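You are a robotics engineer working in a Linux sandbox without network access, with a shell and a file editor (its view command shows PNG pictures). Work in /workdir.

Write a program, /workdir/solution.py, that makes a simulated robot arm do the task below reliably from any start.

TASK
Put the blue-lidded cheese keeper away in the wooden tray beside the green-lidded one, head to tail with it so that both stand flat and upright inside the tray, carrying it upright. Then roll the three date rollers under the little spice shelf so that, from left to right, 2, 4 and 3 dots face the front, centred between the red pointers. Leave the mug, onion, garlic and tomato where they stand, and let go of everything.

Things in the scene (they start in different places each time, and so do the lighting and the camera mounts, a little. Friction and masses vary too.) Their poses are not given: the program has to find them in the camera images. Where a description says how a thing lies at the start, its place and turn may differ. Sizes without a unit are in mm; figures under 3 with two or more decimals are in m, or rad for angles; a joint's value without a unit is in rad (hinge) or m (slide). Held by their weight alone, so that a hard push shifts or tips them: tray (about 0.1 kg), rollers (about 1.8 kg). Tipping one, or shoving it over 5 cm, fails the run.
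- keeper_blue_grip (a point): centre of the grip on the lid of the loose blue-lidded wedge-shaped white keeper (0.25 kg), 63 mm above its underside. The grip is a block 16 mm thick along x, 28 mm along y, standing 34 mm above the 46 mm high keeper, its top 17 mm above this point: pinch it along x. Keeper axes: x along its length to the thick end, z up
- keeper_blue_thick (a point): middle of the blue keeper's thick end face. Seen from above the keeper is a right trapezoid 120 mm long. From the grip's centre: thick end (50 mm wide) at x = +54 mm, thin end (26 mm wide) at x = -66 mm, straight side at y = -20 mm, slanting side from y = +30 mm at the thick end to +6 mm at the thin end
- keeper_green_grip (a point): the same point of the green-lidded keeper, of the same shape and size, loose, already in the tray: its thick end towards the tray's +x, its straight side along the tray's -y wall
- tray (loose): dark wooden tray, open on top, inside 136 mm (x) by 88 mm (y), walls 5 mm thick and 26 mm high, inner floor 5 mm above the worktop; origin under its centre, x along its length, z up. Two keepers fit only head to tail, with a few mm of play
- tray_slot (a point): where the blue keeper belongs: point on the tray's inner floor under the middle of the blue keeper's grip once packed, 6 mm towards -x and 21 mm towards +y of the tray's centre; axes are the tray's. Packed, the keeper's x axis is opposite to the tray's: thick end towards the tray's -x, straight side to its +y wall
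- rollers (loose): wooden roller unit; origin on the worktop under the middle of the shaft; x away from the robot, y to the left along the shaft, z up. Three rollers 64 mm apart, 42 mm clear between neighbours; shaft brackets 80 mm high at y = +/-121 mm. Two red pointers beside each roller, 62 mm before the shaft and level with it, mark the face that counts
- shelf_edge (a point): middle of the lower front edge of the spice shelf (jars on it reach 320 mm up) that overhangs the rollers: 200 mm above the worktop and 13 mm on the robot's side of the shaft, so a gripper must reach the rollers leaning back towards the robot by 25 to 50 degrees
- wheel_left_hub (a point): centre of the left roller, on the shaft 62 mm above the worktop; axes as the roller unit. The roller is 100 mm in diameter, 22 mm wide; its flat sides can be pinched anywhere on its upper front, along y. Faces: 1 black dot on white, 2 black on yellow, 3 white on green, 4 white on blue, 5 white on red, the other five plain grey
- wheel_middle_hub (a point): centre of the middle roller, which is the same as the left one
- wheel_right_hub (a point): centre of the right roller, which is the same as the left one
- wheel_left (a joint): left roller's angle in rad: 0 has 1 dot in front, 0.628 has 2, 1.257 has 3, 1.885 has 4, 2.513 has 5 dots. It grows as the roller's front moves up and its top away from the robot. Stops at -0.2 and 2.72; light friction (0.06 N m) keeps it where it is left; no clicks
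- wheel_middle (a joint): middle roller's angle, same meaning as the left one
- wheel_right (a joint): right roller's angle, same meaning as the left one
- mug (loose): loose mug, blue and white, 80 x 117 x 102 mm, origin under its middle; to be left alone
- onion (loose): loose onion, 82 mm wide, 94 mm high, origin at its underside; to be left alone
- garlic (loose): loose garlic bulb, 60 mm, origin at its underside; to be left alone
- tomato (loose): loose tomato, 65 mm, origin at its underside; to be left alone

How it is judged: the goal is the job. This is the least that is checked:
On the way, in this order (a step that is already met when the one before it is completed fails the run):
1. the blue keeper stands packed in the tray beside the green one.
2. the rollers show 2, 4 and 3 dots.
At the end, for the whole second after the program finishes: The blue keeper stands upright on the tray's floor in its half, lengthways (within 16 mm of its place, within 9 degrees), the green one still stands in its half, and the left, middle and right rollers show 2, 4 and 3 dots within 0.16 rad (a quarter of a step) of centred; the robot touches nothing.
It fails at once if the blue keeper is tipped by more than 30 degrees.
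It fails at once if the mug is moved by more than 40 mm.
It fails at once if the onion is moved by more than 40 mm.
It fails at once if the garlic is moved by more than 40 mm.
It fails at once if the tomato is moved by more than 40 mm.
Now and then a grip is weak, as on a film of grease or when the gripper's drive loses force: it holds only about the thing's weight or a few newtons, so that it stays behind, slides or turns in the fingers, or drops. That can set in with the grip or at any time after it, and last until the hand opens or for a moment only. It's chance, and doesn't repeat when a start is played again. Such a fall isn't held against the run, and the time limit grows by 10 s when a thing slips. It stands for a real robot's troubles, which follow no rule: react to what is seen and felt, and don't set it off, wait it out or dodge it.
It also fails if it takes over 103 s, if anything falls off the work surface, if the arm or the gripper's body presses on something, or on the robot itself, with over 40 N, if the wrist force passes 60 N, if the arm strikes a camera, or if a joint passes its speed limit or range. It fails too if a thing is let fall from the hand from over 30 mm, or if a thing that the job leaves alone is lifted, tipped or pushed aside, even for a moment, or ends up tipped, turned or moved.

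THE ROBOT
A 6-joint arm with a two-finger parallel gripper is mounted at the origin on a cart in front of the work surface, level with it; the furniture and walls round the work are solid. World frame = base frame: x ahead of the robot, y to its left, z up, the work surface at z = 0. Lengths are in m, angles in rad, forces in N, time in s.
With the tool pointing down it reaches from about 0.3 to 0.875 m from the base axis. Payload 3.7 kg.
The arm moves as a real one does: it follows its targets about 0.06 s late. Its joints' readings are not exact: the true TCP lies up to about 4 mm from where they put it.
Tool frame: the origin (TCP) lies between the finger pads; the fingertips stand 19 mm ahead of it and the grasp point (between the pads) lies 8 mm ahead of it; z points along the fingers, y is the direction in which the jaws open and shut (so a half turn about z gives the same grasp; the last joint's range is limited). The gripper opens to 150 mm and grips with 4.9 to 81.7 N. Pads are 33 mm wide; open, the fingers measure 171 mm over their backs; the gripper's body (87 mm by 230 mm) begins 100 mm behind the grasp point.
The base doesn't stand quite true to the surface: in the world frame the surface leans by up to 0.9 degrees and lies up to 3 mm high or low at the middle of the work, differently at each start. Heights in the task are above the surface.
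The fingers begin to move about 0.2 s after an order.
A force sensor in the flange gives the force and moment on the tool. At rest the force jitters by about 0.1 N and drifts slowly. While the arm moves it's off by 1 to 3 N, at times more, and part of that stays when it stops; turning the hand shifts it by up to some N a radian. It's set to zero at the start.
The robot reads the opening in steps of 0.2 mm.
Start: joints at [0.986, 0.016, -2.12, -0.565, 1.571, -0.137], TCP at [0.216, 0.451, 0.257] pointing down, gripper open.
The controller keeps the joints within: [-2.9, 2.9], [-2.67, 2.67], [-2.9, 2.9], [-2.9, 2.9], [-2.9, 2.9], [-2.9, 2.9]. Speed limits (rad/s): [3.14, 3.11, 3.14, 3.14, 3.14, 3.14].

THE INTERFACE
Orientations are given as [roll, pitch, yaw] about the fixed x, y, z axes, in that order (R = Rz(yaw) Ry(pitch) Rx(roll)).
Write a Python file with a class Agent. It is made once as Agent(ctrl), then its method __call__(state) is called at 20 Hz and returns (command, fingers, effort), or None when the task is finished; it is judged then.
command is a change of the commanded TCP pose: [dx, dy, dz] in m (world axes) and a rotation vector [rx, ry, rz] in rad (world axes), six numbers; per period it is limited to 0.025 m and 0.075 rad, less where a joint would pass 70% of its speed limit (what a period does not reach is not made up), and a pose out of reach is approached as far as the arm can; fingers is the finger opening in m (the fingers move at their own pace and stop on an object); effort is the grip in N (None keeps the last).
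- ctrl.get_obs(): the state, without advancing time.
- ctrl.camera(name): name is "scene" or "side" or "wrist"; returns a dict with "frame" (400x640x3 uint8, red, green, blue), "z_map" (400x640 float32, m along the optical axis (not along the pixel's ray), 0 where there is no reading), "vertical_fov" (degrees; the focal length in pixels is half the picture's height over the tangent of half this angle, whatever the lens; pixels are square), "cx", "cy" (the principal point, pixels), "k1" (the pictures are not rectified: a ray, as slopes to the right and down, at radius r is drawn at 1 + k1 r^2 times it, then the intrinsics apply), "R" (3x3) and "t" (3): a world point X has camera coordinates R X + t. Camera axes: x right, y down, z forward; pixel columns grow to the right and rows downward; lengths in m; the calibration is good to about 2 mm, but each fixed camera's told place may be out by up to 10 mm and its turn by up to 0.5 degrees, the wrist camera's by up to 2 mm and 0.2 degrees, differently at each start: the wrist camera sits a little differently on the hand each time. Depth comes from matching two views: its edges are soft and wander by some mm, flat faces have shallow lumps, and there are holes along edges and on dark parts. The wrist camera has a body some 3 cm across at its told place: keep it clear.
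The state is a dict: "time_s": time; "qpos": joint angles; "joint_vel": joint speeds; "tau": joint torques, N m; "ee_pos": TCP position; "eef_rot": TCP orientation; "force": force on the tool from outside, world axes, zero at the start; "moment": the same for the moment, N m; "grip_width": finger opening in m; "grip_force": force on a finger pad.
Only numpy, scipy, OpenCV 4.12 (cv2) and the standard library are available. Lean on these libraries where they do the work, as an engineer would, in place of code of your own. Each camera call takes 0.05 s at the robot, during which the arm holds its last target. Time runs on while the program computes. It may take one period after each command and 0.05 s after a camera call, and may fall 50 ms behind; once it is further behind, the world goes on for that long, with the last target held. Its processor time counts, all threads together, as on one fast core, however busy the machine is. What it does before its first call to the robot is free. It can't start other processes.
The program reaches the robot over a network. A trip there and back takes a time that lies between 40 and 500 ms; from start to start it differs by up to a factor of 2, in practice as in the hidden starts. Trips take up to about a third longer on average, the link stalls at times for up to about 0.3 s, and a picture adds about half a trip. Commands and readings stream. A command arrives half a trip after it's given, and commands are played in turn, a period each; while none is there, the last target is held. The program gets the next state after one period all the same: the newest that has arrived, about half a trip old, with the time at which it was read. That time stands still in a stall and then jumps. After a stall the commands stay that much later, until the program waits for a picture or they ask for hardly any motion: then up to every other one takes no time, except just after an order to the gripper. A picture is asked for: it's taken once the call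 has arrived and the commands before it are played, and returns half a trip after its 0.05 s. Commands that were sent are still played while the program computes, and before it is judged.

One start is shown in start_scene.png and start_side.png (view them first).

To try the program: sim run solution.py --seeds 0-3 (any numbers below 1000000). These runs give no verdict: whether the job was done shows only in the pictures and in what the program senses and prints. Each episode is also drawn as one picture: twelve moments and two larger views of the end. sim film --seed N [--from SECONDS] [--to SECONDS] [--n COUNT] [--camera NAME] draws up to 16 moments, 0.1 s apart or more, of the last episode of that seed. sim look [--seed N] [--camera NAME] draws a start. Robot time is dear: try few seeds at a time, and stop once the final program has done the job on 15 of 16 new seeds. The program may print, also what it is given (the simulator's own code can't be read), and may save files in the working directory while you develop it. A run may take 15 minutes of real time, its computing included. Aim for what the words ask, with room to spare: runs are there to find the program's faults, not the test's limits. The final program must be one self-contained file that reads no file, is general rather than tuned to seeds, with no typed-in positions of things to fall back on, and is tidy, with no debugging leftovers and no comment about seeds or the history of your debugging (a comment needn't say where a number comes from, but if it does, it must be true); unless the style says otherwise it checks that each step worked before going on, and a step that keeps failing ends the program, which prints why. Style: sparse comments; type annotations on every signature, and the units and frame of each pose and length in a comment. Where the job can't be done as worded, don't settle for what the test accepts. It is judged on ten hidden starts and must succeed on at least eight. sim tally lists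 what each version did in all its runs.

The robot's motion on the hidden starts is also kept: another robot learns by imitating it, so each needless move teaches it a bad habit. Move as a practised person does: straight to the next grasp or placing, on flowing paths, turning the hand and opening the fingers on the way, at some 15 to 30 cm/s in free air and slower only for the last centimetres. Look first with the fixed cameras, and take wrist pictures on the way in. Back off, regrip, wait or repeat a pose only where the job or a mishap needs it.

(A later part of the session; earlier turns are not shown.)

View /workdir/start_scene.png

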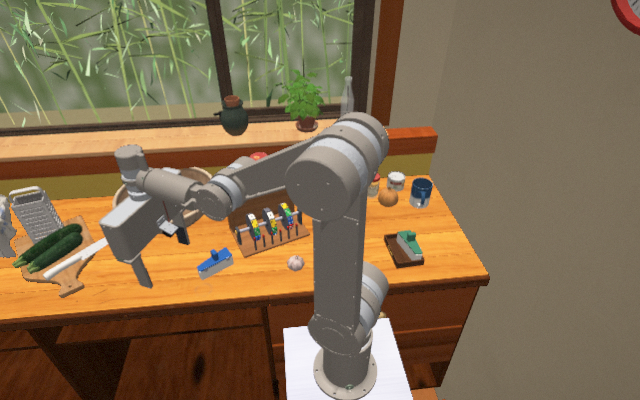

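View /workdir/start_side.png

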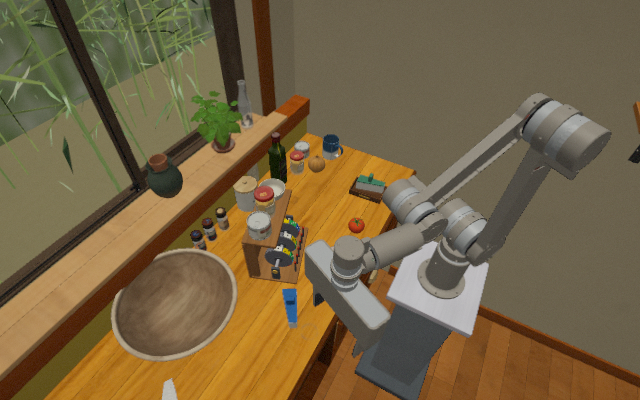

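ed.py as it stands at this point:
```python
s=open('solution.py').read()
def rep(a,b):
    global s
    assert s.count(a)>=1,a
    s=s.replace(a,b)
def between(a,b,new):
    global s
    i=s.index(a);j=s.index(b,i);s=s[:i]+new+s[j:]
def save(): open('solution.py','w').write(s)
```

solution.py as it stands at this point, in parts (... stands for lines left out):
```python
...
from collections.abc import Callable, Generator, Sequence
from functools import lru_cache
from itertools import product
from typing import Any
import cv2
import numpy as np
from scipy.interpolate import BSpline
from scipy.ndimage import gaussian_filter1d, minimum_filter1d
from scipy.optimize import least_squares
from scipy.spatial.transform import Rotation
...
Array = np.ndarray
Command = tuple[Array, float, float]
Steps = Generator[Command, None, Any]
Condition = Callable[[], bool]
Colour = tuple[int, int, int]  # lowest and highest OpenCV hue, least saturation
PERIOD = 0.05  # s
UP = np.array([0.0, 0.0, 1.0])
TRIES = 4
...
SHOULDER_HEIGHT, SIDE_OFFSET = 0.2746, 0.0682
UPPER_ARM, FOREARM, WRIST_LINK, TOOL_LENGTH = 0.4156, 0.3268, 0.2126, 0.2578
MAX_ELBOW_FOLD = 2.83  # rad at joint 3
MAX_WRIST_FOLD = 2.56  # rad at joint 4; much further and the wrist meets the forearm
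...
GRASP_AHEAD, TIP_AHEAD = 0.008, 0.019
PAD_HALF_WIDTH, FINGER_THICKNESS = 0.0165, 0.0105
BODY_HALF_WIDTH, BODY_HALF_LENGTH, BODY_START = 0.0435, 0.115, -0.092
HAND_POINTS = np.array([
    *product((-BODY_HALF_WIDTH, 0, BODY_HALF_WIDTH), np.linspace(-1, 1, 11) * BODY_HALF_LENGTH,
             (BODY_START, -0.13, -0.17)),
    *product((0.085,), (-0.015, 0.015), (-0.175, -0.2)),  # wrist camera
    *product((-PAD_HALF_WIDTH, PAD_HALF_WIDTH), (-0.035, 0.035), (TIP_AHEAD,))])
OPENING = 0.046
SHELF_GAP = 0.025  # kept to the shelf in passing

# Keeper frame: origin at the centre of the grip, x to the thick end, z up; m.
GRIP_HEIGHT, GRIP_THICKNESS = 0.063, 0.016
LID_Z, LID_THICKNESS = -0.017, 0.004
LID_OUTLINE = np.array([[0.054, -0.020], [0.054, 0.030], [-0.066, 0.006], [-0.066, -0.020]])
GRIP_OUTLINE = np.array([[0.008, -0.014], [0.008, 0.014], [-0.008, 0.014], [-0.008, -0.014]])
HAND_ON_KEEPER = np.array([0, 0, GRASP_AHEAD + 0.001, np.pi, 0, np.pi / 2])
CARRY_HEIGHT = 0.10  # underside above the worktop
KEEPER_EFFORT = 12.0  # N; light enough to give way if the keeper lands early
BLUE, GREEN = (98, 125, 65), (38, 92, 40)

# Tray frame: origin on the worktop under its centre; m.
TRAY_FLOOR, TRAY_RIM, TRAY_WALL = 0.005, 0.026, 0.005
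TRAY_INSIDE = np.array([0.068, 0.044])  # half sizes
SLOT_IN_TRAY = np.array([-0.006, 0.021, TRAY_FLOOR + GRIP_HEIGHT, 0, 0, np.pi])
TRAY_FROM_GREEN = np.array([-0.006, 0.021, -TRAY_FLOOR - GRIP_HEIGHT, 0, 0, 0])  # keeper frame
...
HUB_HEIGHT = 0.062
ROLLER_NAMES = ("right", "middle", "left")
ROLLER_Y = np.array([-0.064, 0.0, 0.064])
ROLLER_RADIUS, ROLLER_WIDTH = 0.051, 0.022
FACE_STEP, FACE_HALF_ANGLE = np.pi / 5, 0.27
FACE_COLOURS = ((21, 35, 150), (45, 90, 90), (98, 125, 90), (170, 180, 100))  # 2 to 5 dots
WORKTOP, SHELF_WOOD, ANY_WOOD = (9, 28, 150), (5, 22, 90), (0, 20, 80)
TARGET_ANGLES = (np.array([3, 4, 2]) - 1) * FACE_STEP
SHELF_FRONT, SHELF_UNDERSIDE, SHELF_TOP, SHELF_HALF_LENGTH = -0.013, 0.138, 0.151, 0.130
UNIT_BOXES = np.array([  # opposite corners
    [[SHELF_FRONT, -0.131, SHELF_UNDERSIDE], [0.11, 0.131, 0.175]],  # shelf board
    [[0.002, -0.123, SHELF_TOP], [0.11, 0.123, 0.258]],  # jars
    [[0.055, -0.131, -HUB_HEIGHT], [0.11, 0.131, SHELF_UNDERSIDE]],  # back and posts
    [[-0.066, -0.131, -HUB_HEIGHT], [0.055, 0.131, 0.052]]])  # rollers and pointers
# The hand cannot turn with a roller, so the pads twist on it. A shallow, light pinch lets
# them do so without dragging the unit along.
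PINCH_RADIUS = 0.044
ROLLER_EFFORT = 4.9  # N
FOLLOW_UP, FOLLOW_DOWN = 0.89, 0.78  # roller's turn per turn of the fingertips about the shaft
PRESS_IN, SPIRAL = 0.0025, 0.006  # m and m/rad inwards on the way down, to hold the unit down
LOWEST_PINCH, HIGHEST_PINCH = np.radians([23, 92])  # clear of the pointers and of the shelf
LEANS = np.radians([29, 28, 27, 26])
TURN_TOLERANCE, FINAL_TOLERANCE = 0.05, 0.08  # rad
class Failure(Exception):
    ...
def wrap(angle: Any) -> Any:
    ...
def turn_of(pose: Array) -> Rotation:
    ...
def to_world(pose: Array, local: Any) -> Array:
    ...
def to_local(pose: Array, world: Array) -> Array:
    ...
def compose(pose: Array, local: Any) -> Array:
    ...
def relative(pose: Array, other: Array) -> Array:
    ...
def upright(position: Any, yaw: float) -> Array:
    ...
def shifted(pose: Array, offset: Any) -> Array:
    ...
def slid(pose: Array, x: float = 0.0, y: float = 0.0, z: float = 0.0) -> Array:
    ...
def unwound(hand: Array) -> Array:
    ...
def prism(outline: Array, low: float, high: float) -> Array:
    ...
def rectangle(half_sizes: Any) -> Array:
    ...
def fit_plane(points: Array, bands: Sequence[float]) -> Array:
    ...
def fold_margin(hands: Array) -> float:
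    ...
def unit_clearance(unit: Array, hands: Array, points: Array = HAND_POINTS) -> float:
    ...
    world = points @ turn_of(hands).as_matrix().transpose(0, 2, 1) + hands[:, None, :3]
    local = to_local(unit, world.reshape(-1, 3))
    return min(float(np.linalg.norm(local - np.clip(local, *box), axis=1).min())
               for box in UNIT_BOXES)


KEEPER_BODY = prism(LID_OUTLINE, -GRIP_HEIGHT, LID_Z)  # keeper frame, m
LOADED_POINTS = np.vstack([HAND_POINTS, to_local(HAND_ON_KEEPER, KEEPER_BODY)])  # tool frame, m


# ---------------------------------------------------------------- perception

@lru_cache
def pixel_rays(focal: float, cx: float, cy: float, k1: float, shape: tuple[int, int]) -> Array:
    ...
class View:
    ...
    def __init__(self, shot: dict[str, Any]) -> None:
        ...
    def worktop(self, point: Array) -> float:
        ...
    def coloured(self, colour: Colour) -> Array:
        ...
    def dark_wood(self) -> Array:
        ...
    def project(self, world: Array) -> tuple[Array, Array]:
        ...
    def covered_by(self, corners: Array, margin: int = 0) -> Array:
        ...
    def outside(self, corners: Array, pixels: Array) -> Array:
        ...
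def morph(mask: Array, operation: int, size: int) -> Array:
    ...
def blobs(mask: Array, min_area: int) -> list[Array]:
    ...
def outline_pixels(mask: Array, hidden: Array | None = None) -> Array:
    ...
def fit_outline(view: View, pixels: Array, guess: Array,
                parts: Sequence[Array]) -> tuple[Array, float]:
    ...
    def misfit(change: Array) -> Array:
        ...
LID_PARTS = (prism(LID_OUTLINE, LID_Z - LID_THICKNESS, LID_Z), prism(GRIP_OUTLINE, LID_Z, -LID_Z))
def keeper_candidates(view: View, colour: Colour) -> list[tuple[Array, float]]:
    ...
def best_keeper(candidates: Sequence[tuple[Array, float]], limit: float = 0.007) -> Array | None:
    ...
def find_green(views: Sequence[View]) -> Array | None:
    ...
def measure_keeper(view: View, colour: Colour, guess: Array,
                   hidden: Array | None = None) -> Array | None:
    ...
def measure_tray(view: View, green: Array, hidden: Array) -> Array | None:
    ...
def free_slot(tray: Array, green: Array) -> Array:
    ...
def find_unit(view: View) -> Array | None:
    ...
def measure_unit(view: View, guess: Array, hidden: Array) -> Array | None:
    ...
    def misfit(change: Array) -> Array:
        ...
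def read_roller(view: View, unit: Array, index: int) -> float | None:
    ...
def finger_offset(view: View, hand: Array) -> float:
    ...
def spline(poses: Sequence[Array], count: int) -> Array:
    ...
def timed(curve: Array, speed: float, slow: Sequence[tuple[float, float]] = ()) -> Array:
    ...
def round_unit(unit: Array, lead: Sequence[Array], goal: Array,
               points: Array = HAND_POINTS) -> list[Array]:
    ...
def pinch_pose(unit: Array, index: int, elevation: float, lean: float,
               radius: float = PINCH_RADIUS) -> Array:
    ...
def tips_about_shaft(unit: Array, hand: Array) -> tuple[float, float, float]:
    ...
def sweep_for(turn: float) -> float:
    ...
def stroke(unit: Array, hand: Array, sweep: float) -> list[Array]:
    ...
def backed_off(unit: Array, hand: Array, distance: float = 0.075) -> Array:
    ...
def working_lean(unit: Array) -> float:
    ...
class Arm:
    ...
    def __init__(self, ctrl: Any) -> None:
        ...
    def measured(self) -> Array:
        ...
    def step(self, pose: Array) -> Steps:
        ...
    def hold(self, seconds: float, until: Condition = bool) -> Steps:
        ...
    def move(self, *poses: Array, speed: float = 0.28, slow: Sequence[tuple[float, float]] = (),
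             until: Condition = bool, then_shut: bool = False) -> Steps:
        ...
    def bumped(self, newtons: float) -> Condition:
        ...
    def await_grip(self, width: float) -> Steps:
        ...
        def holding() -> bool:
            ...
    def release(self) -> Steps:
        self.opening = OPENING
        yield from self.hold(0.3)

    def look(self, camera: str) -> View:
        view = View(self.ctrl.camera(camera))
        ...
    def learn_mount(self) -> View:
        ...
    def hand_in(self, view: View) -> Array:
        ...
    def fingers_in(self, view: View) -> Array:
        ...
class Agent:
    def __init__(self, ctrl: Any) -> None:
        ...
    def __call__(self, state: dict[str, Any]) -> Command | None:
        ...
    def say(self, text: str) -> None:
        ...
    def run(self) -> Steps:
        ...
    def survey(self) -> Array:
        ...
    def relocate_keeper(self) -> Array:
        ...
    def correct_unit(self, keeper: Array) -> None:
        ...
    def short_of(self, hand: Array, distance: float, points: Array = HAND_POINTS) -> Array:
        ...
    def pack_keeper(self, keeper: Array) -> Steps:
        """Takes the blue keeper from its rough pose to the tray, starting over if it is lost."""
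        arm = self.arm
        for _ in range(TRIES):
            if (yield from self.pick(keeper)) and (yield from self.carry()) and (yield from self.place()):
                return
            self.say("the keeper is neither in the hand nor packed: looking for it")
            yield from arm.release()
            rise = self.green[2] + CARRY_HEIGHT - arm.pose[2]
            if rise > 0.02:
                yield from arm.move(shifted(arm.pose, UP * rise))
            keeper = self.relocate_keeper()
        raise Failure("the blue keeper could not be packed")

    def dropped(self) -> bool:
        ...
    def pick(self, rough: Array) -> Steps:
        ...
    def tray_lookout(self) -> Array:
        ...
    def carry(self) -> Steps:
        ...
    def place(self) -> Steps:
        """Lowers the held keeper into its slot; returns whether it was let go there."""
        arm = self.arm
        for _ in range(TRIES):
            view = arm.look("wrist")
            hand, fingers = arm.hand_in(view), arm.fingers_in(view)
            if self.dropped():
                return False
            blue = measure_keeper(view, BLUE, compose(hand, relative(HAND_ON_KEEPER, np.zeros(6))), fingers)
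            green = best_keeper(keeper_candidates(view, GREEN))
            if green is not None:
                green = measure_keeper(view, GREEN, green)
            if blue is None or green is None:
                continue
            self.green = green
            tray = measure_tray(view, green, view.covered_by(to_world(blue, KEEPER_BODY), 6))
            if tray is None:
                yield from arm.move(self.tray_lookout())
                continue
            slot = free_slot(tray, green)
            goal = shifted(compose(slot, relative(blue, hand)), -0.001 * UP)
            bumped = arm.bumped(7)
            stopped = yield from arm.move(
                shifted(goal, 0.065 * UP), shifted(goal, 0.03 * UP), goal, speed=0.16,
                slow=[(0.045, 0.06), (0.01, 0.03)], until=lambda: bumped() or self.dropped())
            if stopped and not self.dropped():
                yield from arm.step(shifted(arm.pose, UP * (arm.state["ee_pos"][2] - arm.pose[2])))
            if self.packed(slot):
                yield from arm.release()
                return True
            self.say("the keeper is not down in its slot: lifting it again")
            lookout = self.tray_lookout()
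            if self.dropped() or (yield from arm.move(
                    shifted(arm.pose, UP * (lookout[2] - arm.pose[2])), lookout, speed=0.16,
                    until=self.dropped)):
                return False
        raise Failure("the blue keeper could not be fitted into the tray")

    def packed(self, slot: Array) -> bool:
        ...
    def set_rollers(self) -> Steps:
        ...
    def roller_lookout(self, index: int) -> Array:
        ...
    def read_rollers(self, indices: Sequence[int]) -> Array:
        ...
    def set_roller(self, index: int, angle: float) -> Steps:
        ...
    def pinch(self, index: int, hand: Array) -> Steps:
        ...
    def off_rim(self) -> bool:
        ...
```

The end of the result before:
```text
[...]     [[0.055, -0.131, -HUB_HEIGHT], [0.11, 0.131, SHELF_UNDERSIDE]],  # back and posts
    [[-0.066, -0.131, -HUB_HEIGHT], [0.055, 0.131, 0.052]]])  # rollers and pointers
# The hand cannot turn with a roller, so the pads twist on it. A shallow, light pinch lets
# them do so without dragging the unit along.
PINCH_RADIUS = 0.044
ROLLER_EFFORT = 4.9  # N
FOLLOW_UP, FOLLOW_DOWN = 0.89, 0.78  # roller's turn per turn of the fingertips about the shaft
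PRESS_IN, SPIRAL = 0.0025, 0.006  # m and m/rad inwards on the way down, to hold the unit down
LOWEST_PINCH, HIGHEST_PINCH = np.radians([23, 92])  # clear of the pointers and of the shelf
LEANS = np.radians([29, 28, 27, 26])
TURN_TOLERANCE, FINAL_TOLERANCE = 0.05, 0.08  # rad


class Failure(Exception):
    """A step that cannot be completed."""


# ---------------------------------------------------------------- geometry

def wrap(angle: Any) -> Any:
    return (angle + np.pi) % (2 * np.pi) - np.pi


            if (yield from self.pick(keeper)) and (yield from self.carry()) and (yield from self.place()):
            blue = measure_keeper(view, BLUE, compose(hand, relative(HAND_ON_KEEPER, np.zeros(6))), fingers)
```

```bash
cd /workdir; python3 - <<'E'
from ed import *
rep("""        self.opening = OPENING
        yield from self.hold(0.3)
""","""        self.opening = OPENING
        yield from self.hold(0.25)
        if not (yield from self.hold(2.0, lambda: self.state["grip_force"] < 0.3)):
            raise Failure("the fingers do not open")
""")
rep("""            if (yield from self.pick(keeper)) and (yield from self.carry()) and (yield from self.place()):
""","""            at_tray = (yield from self.pick(keeper)) and (yield from self.carry())
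            if at_tray and (yield from self.place()):
""")
rep("compose(hand, relative(HAND_ON_KEEPER, np.zeros(6)))","compose(hand, KEEPER_IN_HAND)")
rep("LOADED_POINTS = ","KEEPER_IN_HAND = relative(HAND_ON_KEEPER, np.zeros(6))  # pose in the tool frame\nLOADED_POINTS = ")
rep("# The hand cannot turn with a roller, so the pads twist on it. A shallow, light pinch lets\n# them do so without dragging the unit along.","\n# Shelf and arm leave the hand little room to turn with a roller, so the pads twist on it.\n# A shallow, light pinch lets them do so with little drag on the unit.")
rep("PINCH_RADIUS = 0.044","PINCH_RADIUS = 0.044  # m, shaft to fingertips")
rep("np.pi / 2])\nCARRY","np.pi / 2])  # hand pose\nCARRY")
save()
E
cat > sv.py <<'E'

class Agent(Agent):
    def run(s):
        a=s.arm;L=[];lk=a.look
        a.look=lambda c:(L.append(lk(c)),L[-1])[1]
        k=s.survey();h=compose(k,HAND_ON_KEEPER);sl=compose(compose(compose(s.green,TRAY_FROM_GREEN),SLOT_IN_TRAY),HAND_ON_KEEPER);s.lean=working_lean(s.unit);G=[]
        for lead,g,p in(([a.pose],s.short_of(slid(h,z=-.09),.035),HAND_POINTS),([h,shifted(h,UP*.105)],s.tray_lookout(),LOADED_POINTS),([sl,shifted(sl,UP*.085)],s.roller_lookout(0),HAND_POINTS)):
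            G.append(round(1e3*unit_clearance(s.unit,spline([lead[0],*round_unit(s.unit,lead,g,p)],80),p)))
        v=L[0];P=to_local(s.unit,v.points);m=(np.abs(P-[0,0,.151])<[.008,.1,.01]).all(-1)
        tb=[np.percentile(w.hsv[w.valid&(np.abs(w.height)<.004)&(w.points[...,0]>.3)],20,axis=0).astype(int)[1] for w in L[:3]]
        mm=lambda v,c:round(1e3*min([x[1] for x in keeper_candidates(v,c)],default=.099),1)
        print('R',len(L),s.unit[[0,1,5]].round(2),s.green[[0,1,5]].round(2),k[[0,1,5]].round(2),G,round(np.degrees(s.lean)),np.median(v.hsv[m],0),*tb,[mm(w,GREEN) for w in L[:2]],[mm(w,BLUE) for w in L[:3]])
        return
        yield
E
cat solution.py sv.py > dev_sv.py; sim run dev_sv.py --seeds 100-135 | grep -v -e peaks -e printed -e ': ran'
cat > inj.py <<'E'

_fs=free_slot;_n=[0]
def free_slot(t,g):
    _n[0]+=1;s=_fs(t,g)
    return slid(s,y=-.009) if _n[0]==1 else slid(s,x=.022) if _n[0]==2 else s
class Agent(Agent):
    def packed(s,slot):
        r=super().packed(slot)
        if _n[0]==2: s.force=True
        return r
    force=False
    def dropped(s):
        if s.force: s.force=False;return True
        return super().dropped()
E
cat solution.py wrap.py inj.py > dev_inj.py; sim run dev_inj.py --seeds 20,21
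```

```text
    R 3 [ 0.64  0.1  -0.07] [ 0.55 -0.2   0.22] [ 0.37  0.44 -1.14] [241, 29, 23] 29 [ 16. 150. 146.] 193 177 185 [1.2, 1.3] [1.1, 1.4, 3.4]
    R 3 [ 0.62 -0.01 -0.19] [ 0.4  -0.32 -0.07] [ 0.44  0.31 -1.13] [165, 68, 23] 29 [ 15. 151. 155.] 198 184 186 [1.5, 1.4] [1.0, 1.3, 1.0]
    R 3 [0.56 0.01 0.14] [ 0.5  -0.42 -0.13] [ 0.54  0.34 -1.97] [99, 37, 20] 29 [ 15. 159. 151.] 196 186 192 [2.3, 1.4] [1.5, 1.3, 1.2]
    R 3 [0.63 0.08 0.1 ] [ 0.44 -0.43  0.08] [ 0.46  0.45 -1.66] [192, 66, 23] 29 [ 15. 162. 138.] 200 183 188 [1.5, 1.4] [1.1, 1.2, 1.6]
    R 3 [ 0.58  0.11 -0.08] [ 0.59 -0.29 -0.05] [ 0.39  0.32 -1.81] [168, 34, 23] 29 [ 14. 155. 159.] 200 188 189 [1.5, 1.5] [2.1, 1.6, 5.9]
    R 3 [0.62 0.11 0.1 ] [ 0.39 -0.4   0.05] [ 0.48  0.22 -1.66] [84, 35, 23] 29 [ 16. 155. 157.] 200 179 188 [1.5, 1.7] [2.3, 2.6, 2.1]
    R 3 [ 0.6   0.07 -0.03] [ 0.52 -0.28 -0.16] [ 0.47  0.42 -1.81] [179, 28, 23] 29 [ 16. 153. 131.] 200 188 190 [1.3, 1.2] [1.4, 1.8, 1.7]
seed 107: stopped at 0.67 s: the program stopped with an error, or used up its computing time (0.67 s)
    Traceback (most recent call last):
      File "/workdir/dev_sv.py", line 692, in __call__
        return next(self.steps, None)
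      File "/workdir/dev_sv.py", line 948, in run
        G.append(round(1e3*unit_clearance(s.unit,spline([lead[0],*round_unit(s.unit,lead,g,p)],80),p)))
                                                                  ~~~~~~~~~~^^^^^^^^^^^^^^^^^
      File "/workdir/dev_sv.py", line 547, in round_unit
        raise Failure("the hand has no clear way past the spice shelf")
    program.Failure: the hand has no clear way past the spice shelf
    R 3 [ 0.66  0.1  -0.09] [ 0.37 -0.31  0.19] [ 0.35  0.25 -0.69] [210, 147, 23] 29 [ 16. 159. 142.] 204 191 190 [1.9, 1.5] [10.1, 1.5, 99.0]
    R 3 [0.58 0.19 0.03] [ 0.43 -0.27 -0.  ] [ 0.34  0.41 -1.  ] [159, 75, 23] 29 [ 14. 154. 133.] 200 185 188 [1.4, 3.8] [0.9, 1.4, 0.8]
    R 3 [0.63 0.17 0.22] [ 0.55 -0.18  0.09] [ 0.39  0.34 -0.99] [135, 25, 23] 29 [ 14. 166. 125.] 208 191 196 [1.4, 1.4] [1.0, 1.4, 1.1]
    R 3 [0.62 0.02 0.  ] [ 0.52 -0.31  0.24] [ 0.45  0.2  -1.79] [133, 30, 23] 29 [ 16. 168. 147.] 210 196 193 [1.3, 1.3] [9.8, 1.8, 99.0]
    R 3 [ 0.56 -0.01 -0.28] [ 0.44 -0.35 -0.13] [ 0.38  0.27 -1.  ] [145, 32, 23] 29 [ 15.  159.  121.5] 201 179 187 [1.3, 1.4] [10.5, 3.7, 99.0]
    R 3 [ 0.61  0.06 -0.02] [ 0.46 -0.27 -0.15] [ 0.36  0.29 -1.4 ] [204, 33, 23] 29 [ 15. 160. 147.] 200 185 191 [1.3, 1.3] [10.8, 1.3, 99.0]
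    R 3 [0.62 0.03 0.01] [ 0.56 -0.29  0.01] [ 0.45  0.31 -1.91] [177, 24, 19] 29 [ 15. 157. 126.] 197 183 190 [1.4, 1.6] [1.0, 1.4, 1.6]
    R 3 [0.58 0.11 0.18] [ 0.42 -0.29 -0.02] [ 0.36  0.33 -1.55] [167, 78, 23] 29 [ 15. 153. 157.] 193 179 187 [1.6, 1.7] [99.0, 1.5, 99.0]
    R 3 [0.58 0.16 0.19] [ 0.38 -0.36 -0.25] [ 0.49  0.44 -0.62] [31, 31, 23] 29 [ 16. 151. 161.] 194 180 186 [1.4, 1.4] [0.9, 1.5, 1.2]
    R 3 [ 0.56  0.03 -0.06] [ 0.44 -0.34 -0.05] [ 0.52  0.37 -0.76] [80, 23, 22] 29 [ 15. 160. 139.] 201 185 193 [1.4, 1.9] [1.3, 2.5, 0.8]
    R 3 [ 0.55  0.08 -0.17] [ 0.6  -0.3   0.21] [ 0.5   0.32 -1.72] [73, 35, 24] 28 [ 15. 152. 153.] 197 179 190 [1.3, 1.6] [1.2, 1.9, 1.8]
    R 3 [ 0.61  0.   -0.34] [ 0.41 -0.3  -0.24] [ 0.55  0.35 -1.52] [130, 38, 21] 29 [ 15. 165. 132.] 202 187 189 [1.4, 1.2] [1.2, 1.4, 99.0]
    R 3 [ 0.58  0.05 -0.07] [ 0.55 -0.19  0.18] [0.51 0.31 1.31] [25, 14, 2] 29 [ 15. 159. 139.] 199 179 189 [1.3, 1.8] [1.1, 1.7, 0.4]
    R 3 [0.61 0.13 0.02] [ 0.59 -0.15 -0.05] [ 0.47  0.44 -0.91] [101, 27, 19] 29 [ 14. 161. 135.] 204 191 188 [1.1, 2.0] [1.1, 1.4, 1.3]
    R 3 [ 0.63  0.13 -0.04] [ 0.44 -0.26 -0.22] [ 0.45  0.32 -0.91] [95, 45, 22] 29 [ 15. 157. 121.] 200 185 189 [1.3, 1.2] [0.9, 1.2, 1.1]
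seed 123: stopped at 0.65 s: the program stopped with an error, or used up its computing time (0.65 s)
    Traceback (most recent call last):
      File "/workdir/dev_sv.py", line 692, in __call__
        return next(self.steps, None)
      File "/workdir/dev_sv.py", line 948, in run
        G.append(round(1e3*unit_clearance(s.unit,spline([lead[0],*round_unit(s.unit,lead,g,p)],80),p)))
                                                                  ~~~~~~~~~~^^^^^^^^^^^^^^^^^
      File "/workdir/dev_sv.py", line 547, in round_unit
        raise Failure("the hand has no clear way past the spice shelf")
    program.Failure: the hand has no clear way past the spice shelf
    R 3 [ 0.54  0.07 -0.03] [ 0.45 -0.18  0.1 ] [ 0.39  0.32 -1.75] [153, 27, 13] 26 [ 15. 158. 158.] 202 184 191 [1.3, 1.5] [2.9, 1.7, 5.5]
    R 3 [ 0.59  0.12 -0.16] [ 0.52 -0.25 -0.1 ] [ 0.48  0.31 -2.1 ] [100, 29, 23] 29 [ 15. 151. 140.] 194 178 183 [1.3, 1.1] [1.0, 2.8, 1.6]
    R 3 [0.61 0.01 0.04] [ 0.48 -0.39  0.22] [ 0.5   0.26 -2.08] [117, 25, 23] 29 [ 16. 157. 147.] 201 184 186 [1.3, 1.6] [1.2, 3.3, 1.6]
    R 3 [ 0.6  -0.02  0.1 ] [ 0.41 -0.21  0.16] [ 0.52  0.36 -1.05] [131, 36, 23] 29 [ 15. 161. 139.] 201 184 192 [1.2, 1.6] [1.1, 1.9, 0.9]
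    R 3 [0.53 0.15 0.21] [ 0.54 -0.24  0.18] [ 0.49  0.41 -1.73] [28, 1, 24] 28 [ 16. 161. 159.] 201 186 189 [1.5, 1.4] [1.3, 1.7, 1.8]
    R 3 [0.61 0.06 0.04] [ 0.51 -0.22 -0.06] [ 0.38  0.39 -0.75] [175, 31, 20] 29 [ 15. 151. 169.] 197 185 188 [1.4, 1.5] [1.1, 1.7, 1.2]
    R 3 [0.53 0.01 0.06] [ 0.41 -0.35  0.02] [ 0.38  0.44 -0.45] [189, 29, 25] 26 [ 15. 166. 144.] 204 183 187 [1.6, 1.6] [1.1, 4.3, 0.9]
    R 3 [ 0.58  0.07 -0.1 ] [ 0.46 -0.24  0.05] [ 0.4   0.4  -0.89] [149, 29, 23] 29 [ 14. 155. 133.] 199 183 188 [1.4, 1.6] [1.1, 1.4, 1.0]
    R 3 [0.63 0.06 0.11] [ 0.55 -0.3   0.22] [ 0.53  0.31 -1.31] [38, 18, 23] 29 [ 15. 161. 148.] 206 190 190 [1.4, 1.3] [1.2, 1.3, 99.0]
    R 3 [ 0.54 -0.02 -0.17] [ 0.52 -0.32  0.21] [ 0.4   0.26 -1.95] [167, 30, 24] 27 [ 15. 161. 147.] 201 186 189 [1.2, 1.3] [8.8, 1.6, 99.0]
    R 3 [ 0.62 -0.02 -0.13] [ 0.39 -0.23  0.08] [ 0.34  0.32 -1.1 ] [245, 95, 23] 29 [ 15. 156. 153.] 198 183 186 [1.5, 1.4] [3.0, 1.6, 99.0]
    R 3 [ 0.52 -0.03  0.05] [ 0.46 -0.31  0.01] [ 0.33  0.34 -1.44] [192, 36, 25] 26 [ 15. 175. 132.] 213 189 199 [1.3, 2.0] [5.2, 3.1, 99.0]
36 run
seed 20: ran (32.75 s, 0.37 s of it while the program computed)
  peaks (forces smoothed over 0.04 s; joint_speed as a share of its limit): {'wrist_N': 20.85, 'joint_speed': 0.38}
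  printed:
      8.7 s: keeper off its slot by [-1.8  6.7 15.8] mm, [-9.4  0.   0.2] degrees
      8.7 s: the keeper is not down in its slot: lifting it again
     11.4 s: keeper off its slot by [-1.7  3.2 13. ] mm, [ 0.  -8.3 -0.2] degrees
     11.4 s: the keeper is not down in its slot: lifting it again
     11.4 s: the keeper is neither in the hand nor packed: looking for it
     18.9 s: keeper off its slot by [ 0.9  0.2 -0.1] mm, [0. 0. 0.] degrees
     21.4 s: rollers, left to right, at [1.53 1.28 1.76] rad
     23.5 s: right roller turned -0.46 rad, now off by +0.04
     26.5 s: middle roller turned +0.62 rad, now off by +0.01
     29.8 s: left roller turned -0.90 rad, now off by +0.00
     31.3 s: rollers, left to right, at [0.63 1.9  1.31] rad
     31.3 s: done
    key 48840 unit [ 0.618  0.016  0.067  0.     0.    -0.187] shift [-2.8  0.7  1.2] green [ 0.486 -0.39   0.077  0.     0.     0.25 ] lean 29.0 qmin [-0.77 -0.01 -2.56 -2.27  1.41 -0.14] pics 19
seed 21: ran (31.71 s, 0.21 s of it while the program computed)
  peaks (forces smoothed over 0.04 s; joint_speed as a share of its limit): {'wrist_N': 51.64, 'joint_speed': 0.51}
  printed:
      8.1 s: keeper off its slot by [-0.4  3.7 13.5] mm, [-17.5  -0.1  -0.2] degrees
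      8.1 s: the keeper is not down in its slot: lifting it again
     11.0 s: keeper off its slot by [-7.   5.9 12.1] mm, [  0.4 -12.1  -2. ] degrees
     11.0 s: the keeper is not down in its slot: lifting it again
     11.0 s: the keeper is neither in the hand nor packed: looking for it
     18.1 s: keeper off its slot by [0.6 0.3 0.5] mm, [ 0.   0.  -0.2] degrees
     20.8 s: rollers, left to right, at [1.49 1.03 1.89] rad
     23.0 s: right roller turned -0.59 rad, now off by +0.04
     26.0 s: middle roller turned +0.85 rad, now off by -0.01
     29.1 s: left roller turned -0.86 rad, now off by +0.00
     30.3 s: rollers, left to right, at [0.62 1.87 1.3 ] rad
     30.3 s: done
    key 45488 unit [ 0.575  0.178  0.065  0.     0.    -0.109] shift [ 3.9  1.6 -4.7] green [ 0.388 -0.345  0.076  0.     0.    -0.19 ] lean 29.0 qmin [-0.82 -0.18 -2.69 -2.33  1.3  -0.39] pics 19
seed 20 drawn, picture: /workdir/pics/film_80_20.png
seed 21 drawn, picture: /workdir/pics/film_80_21.png
2 run
```

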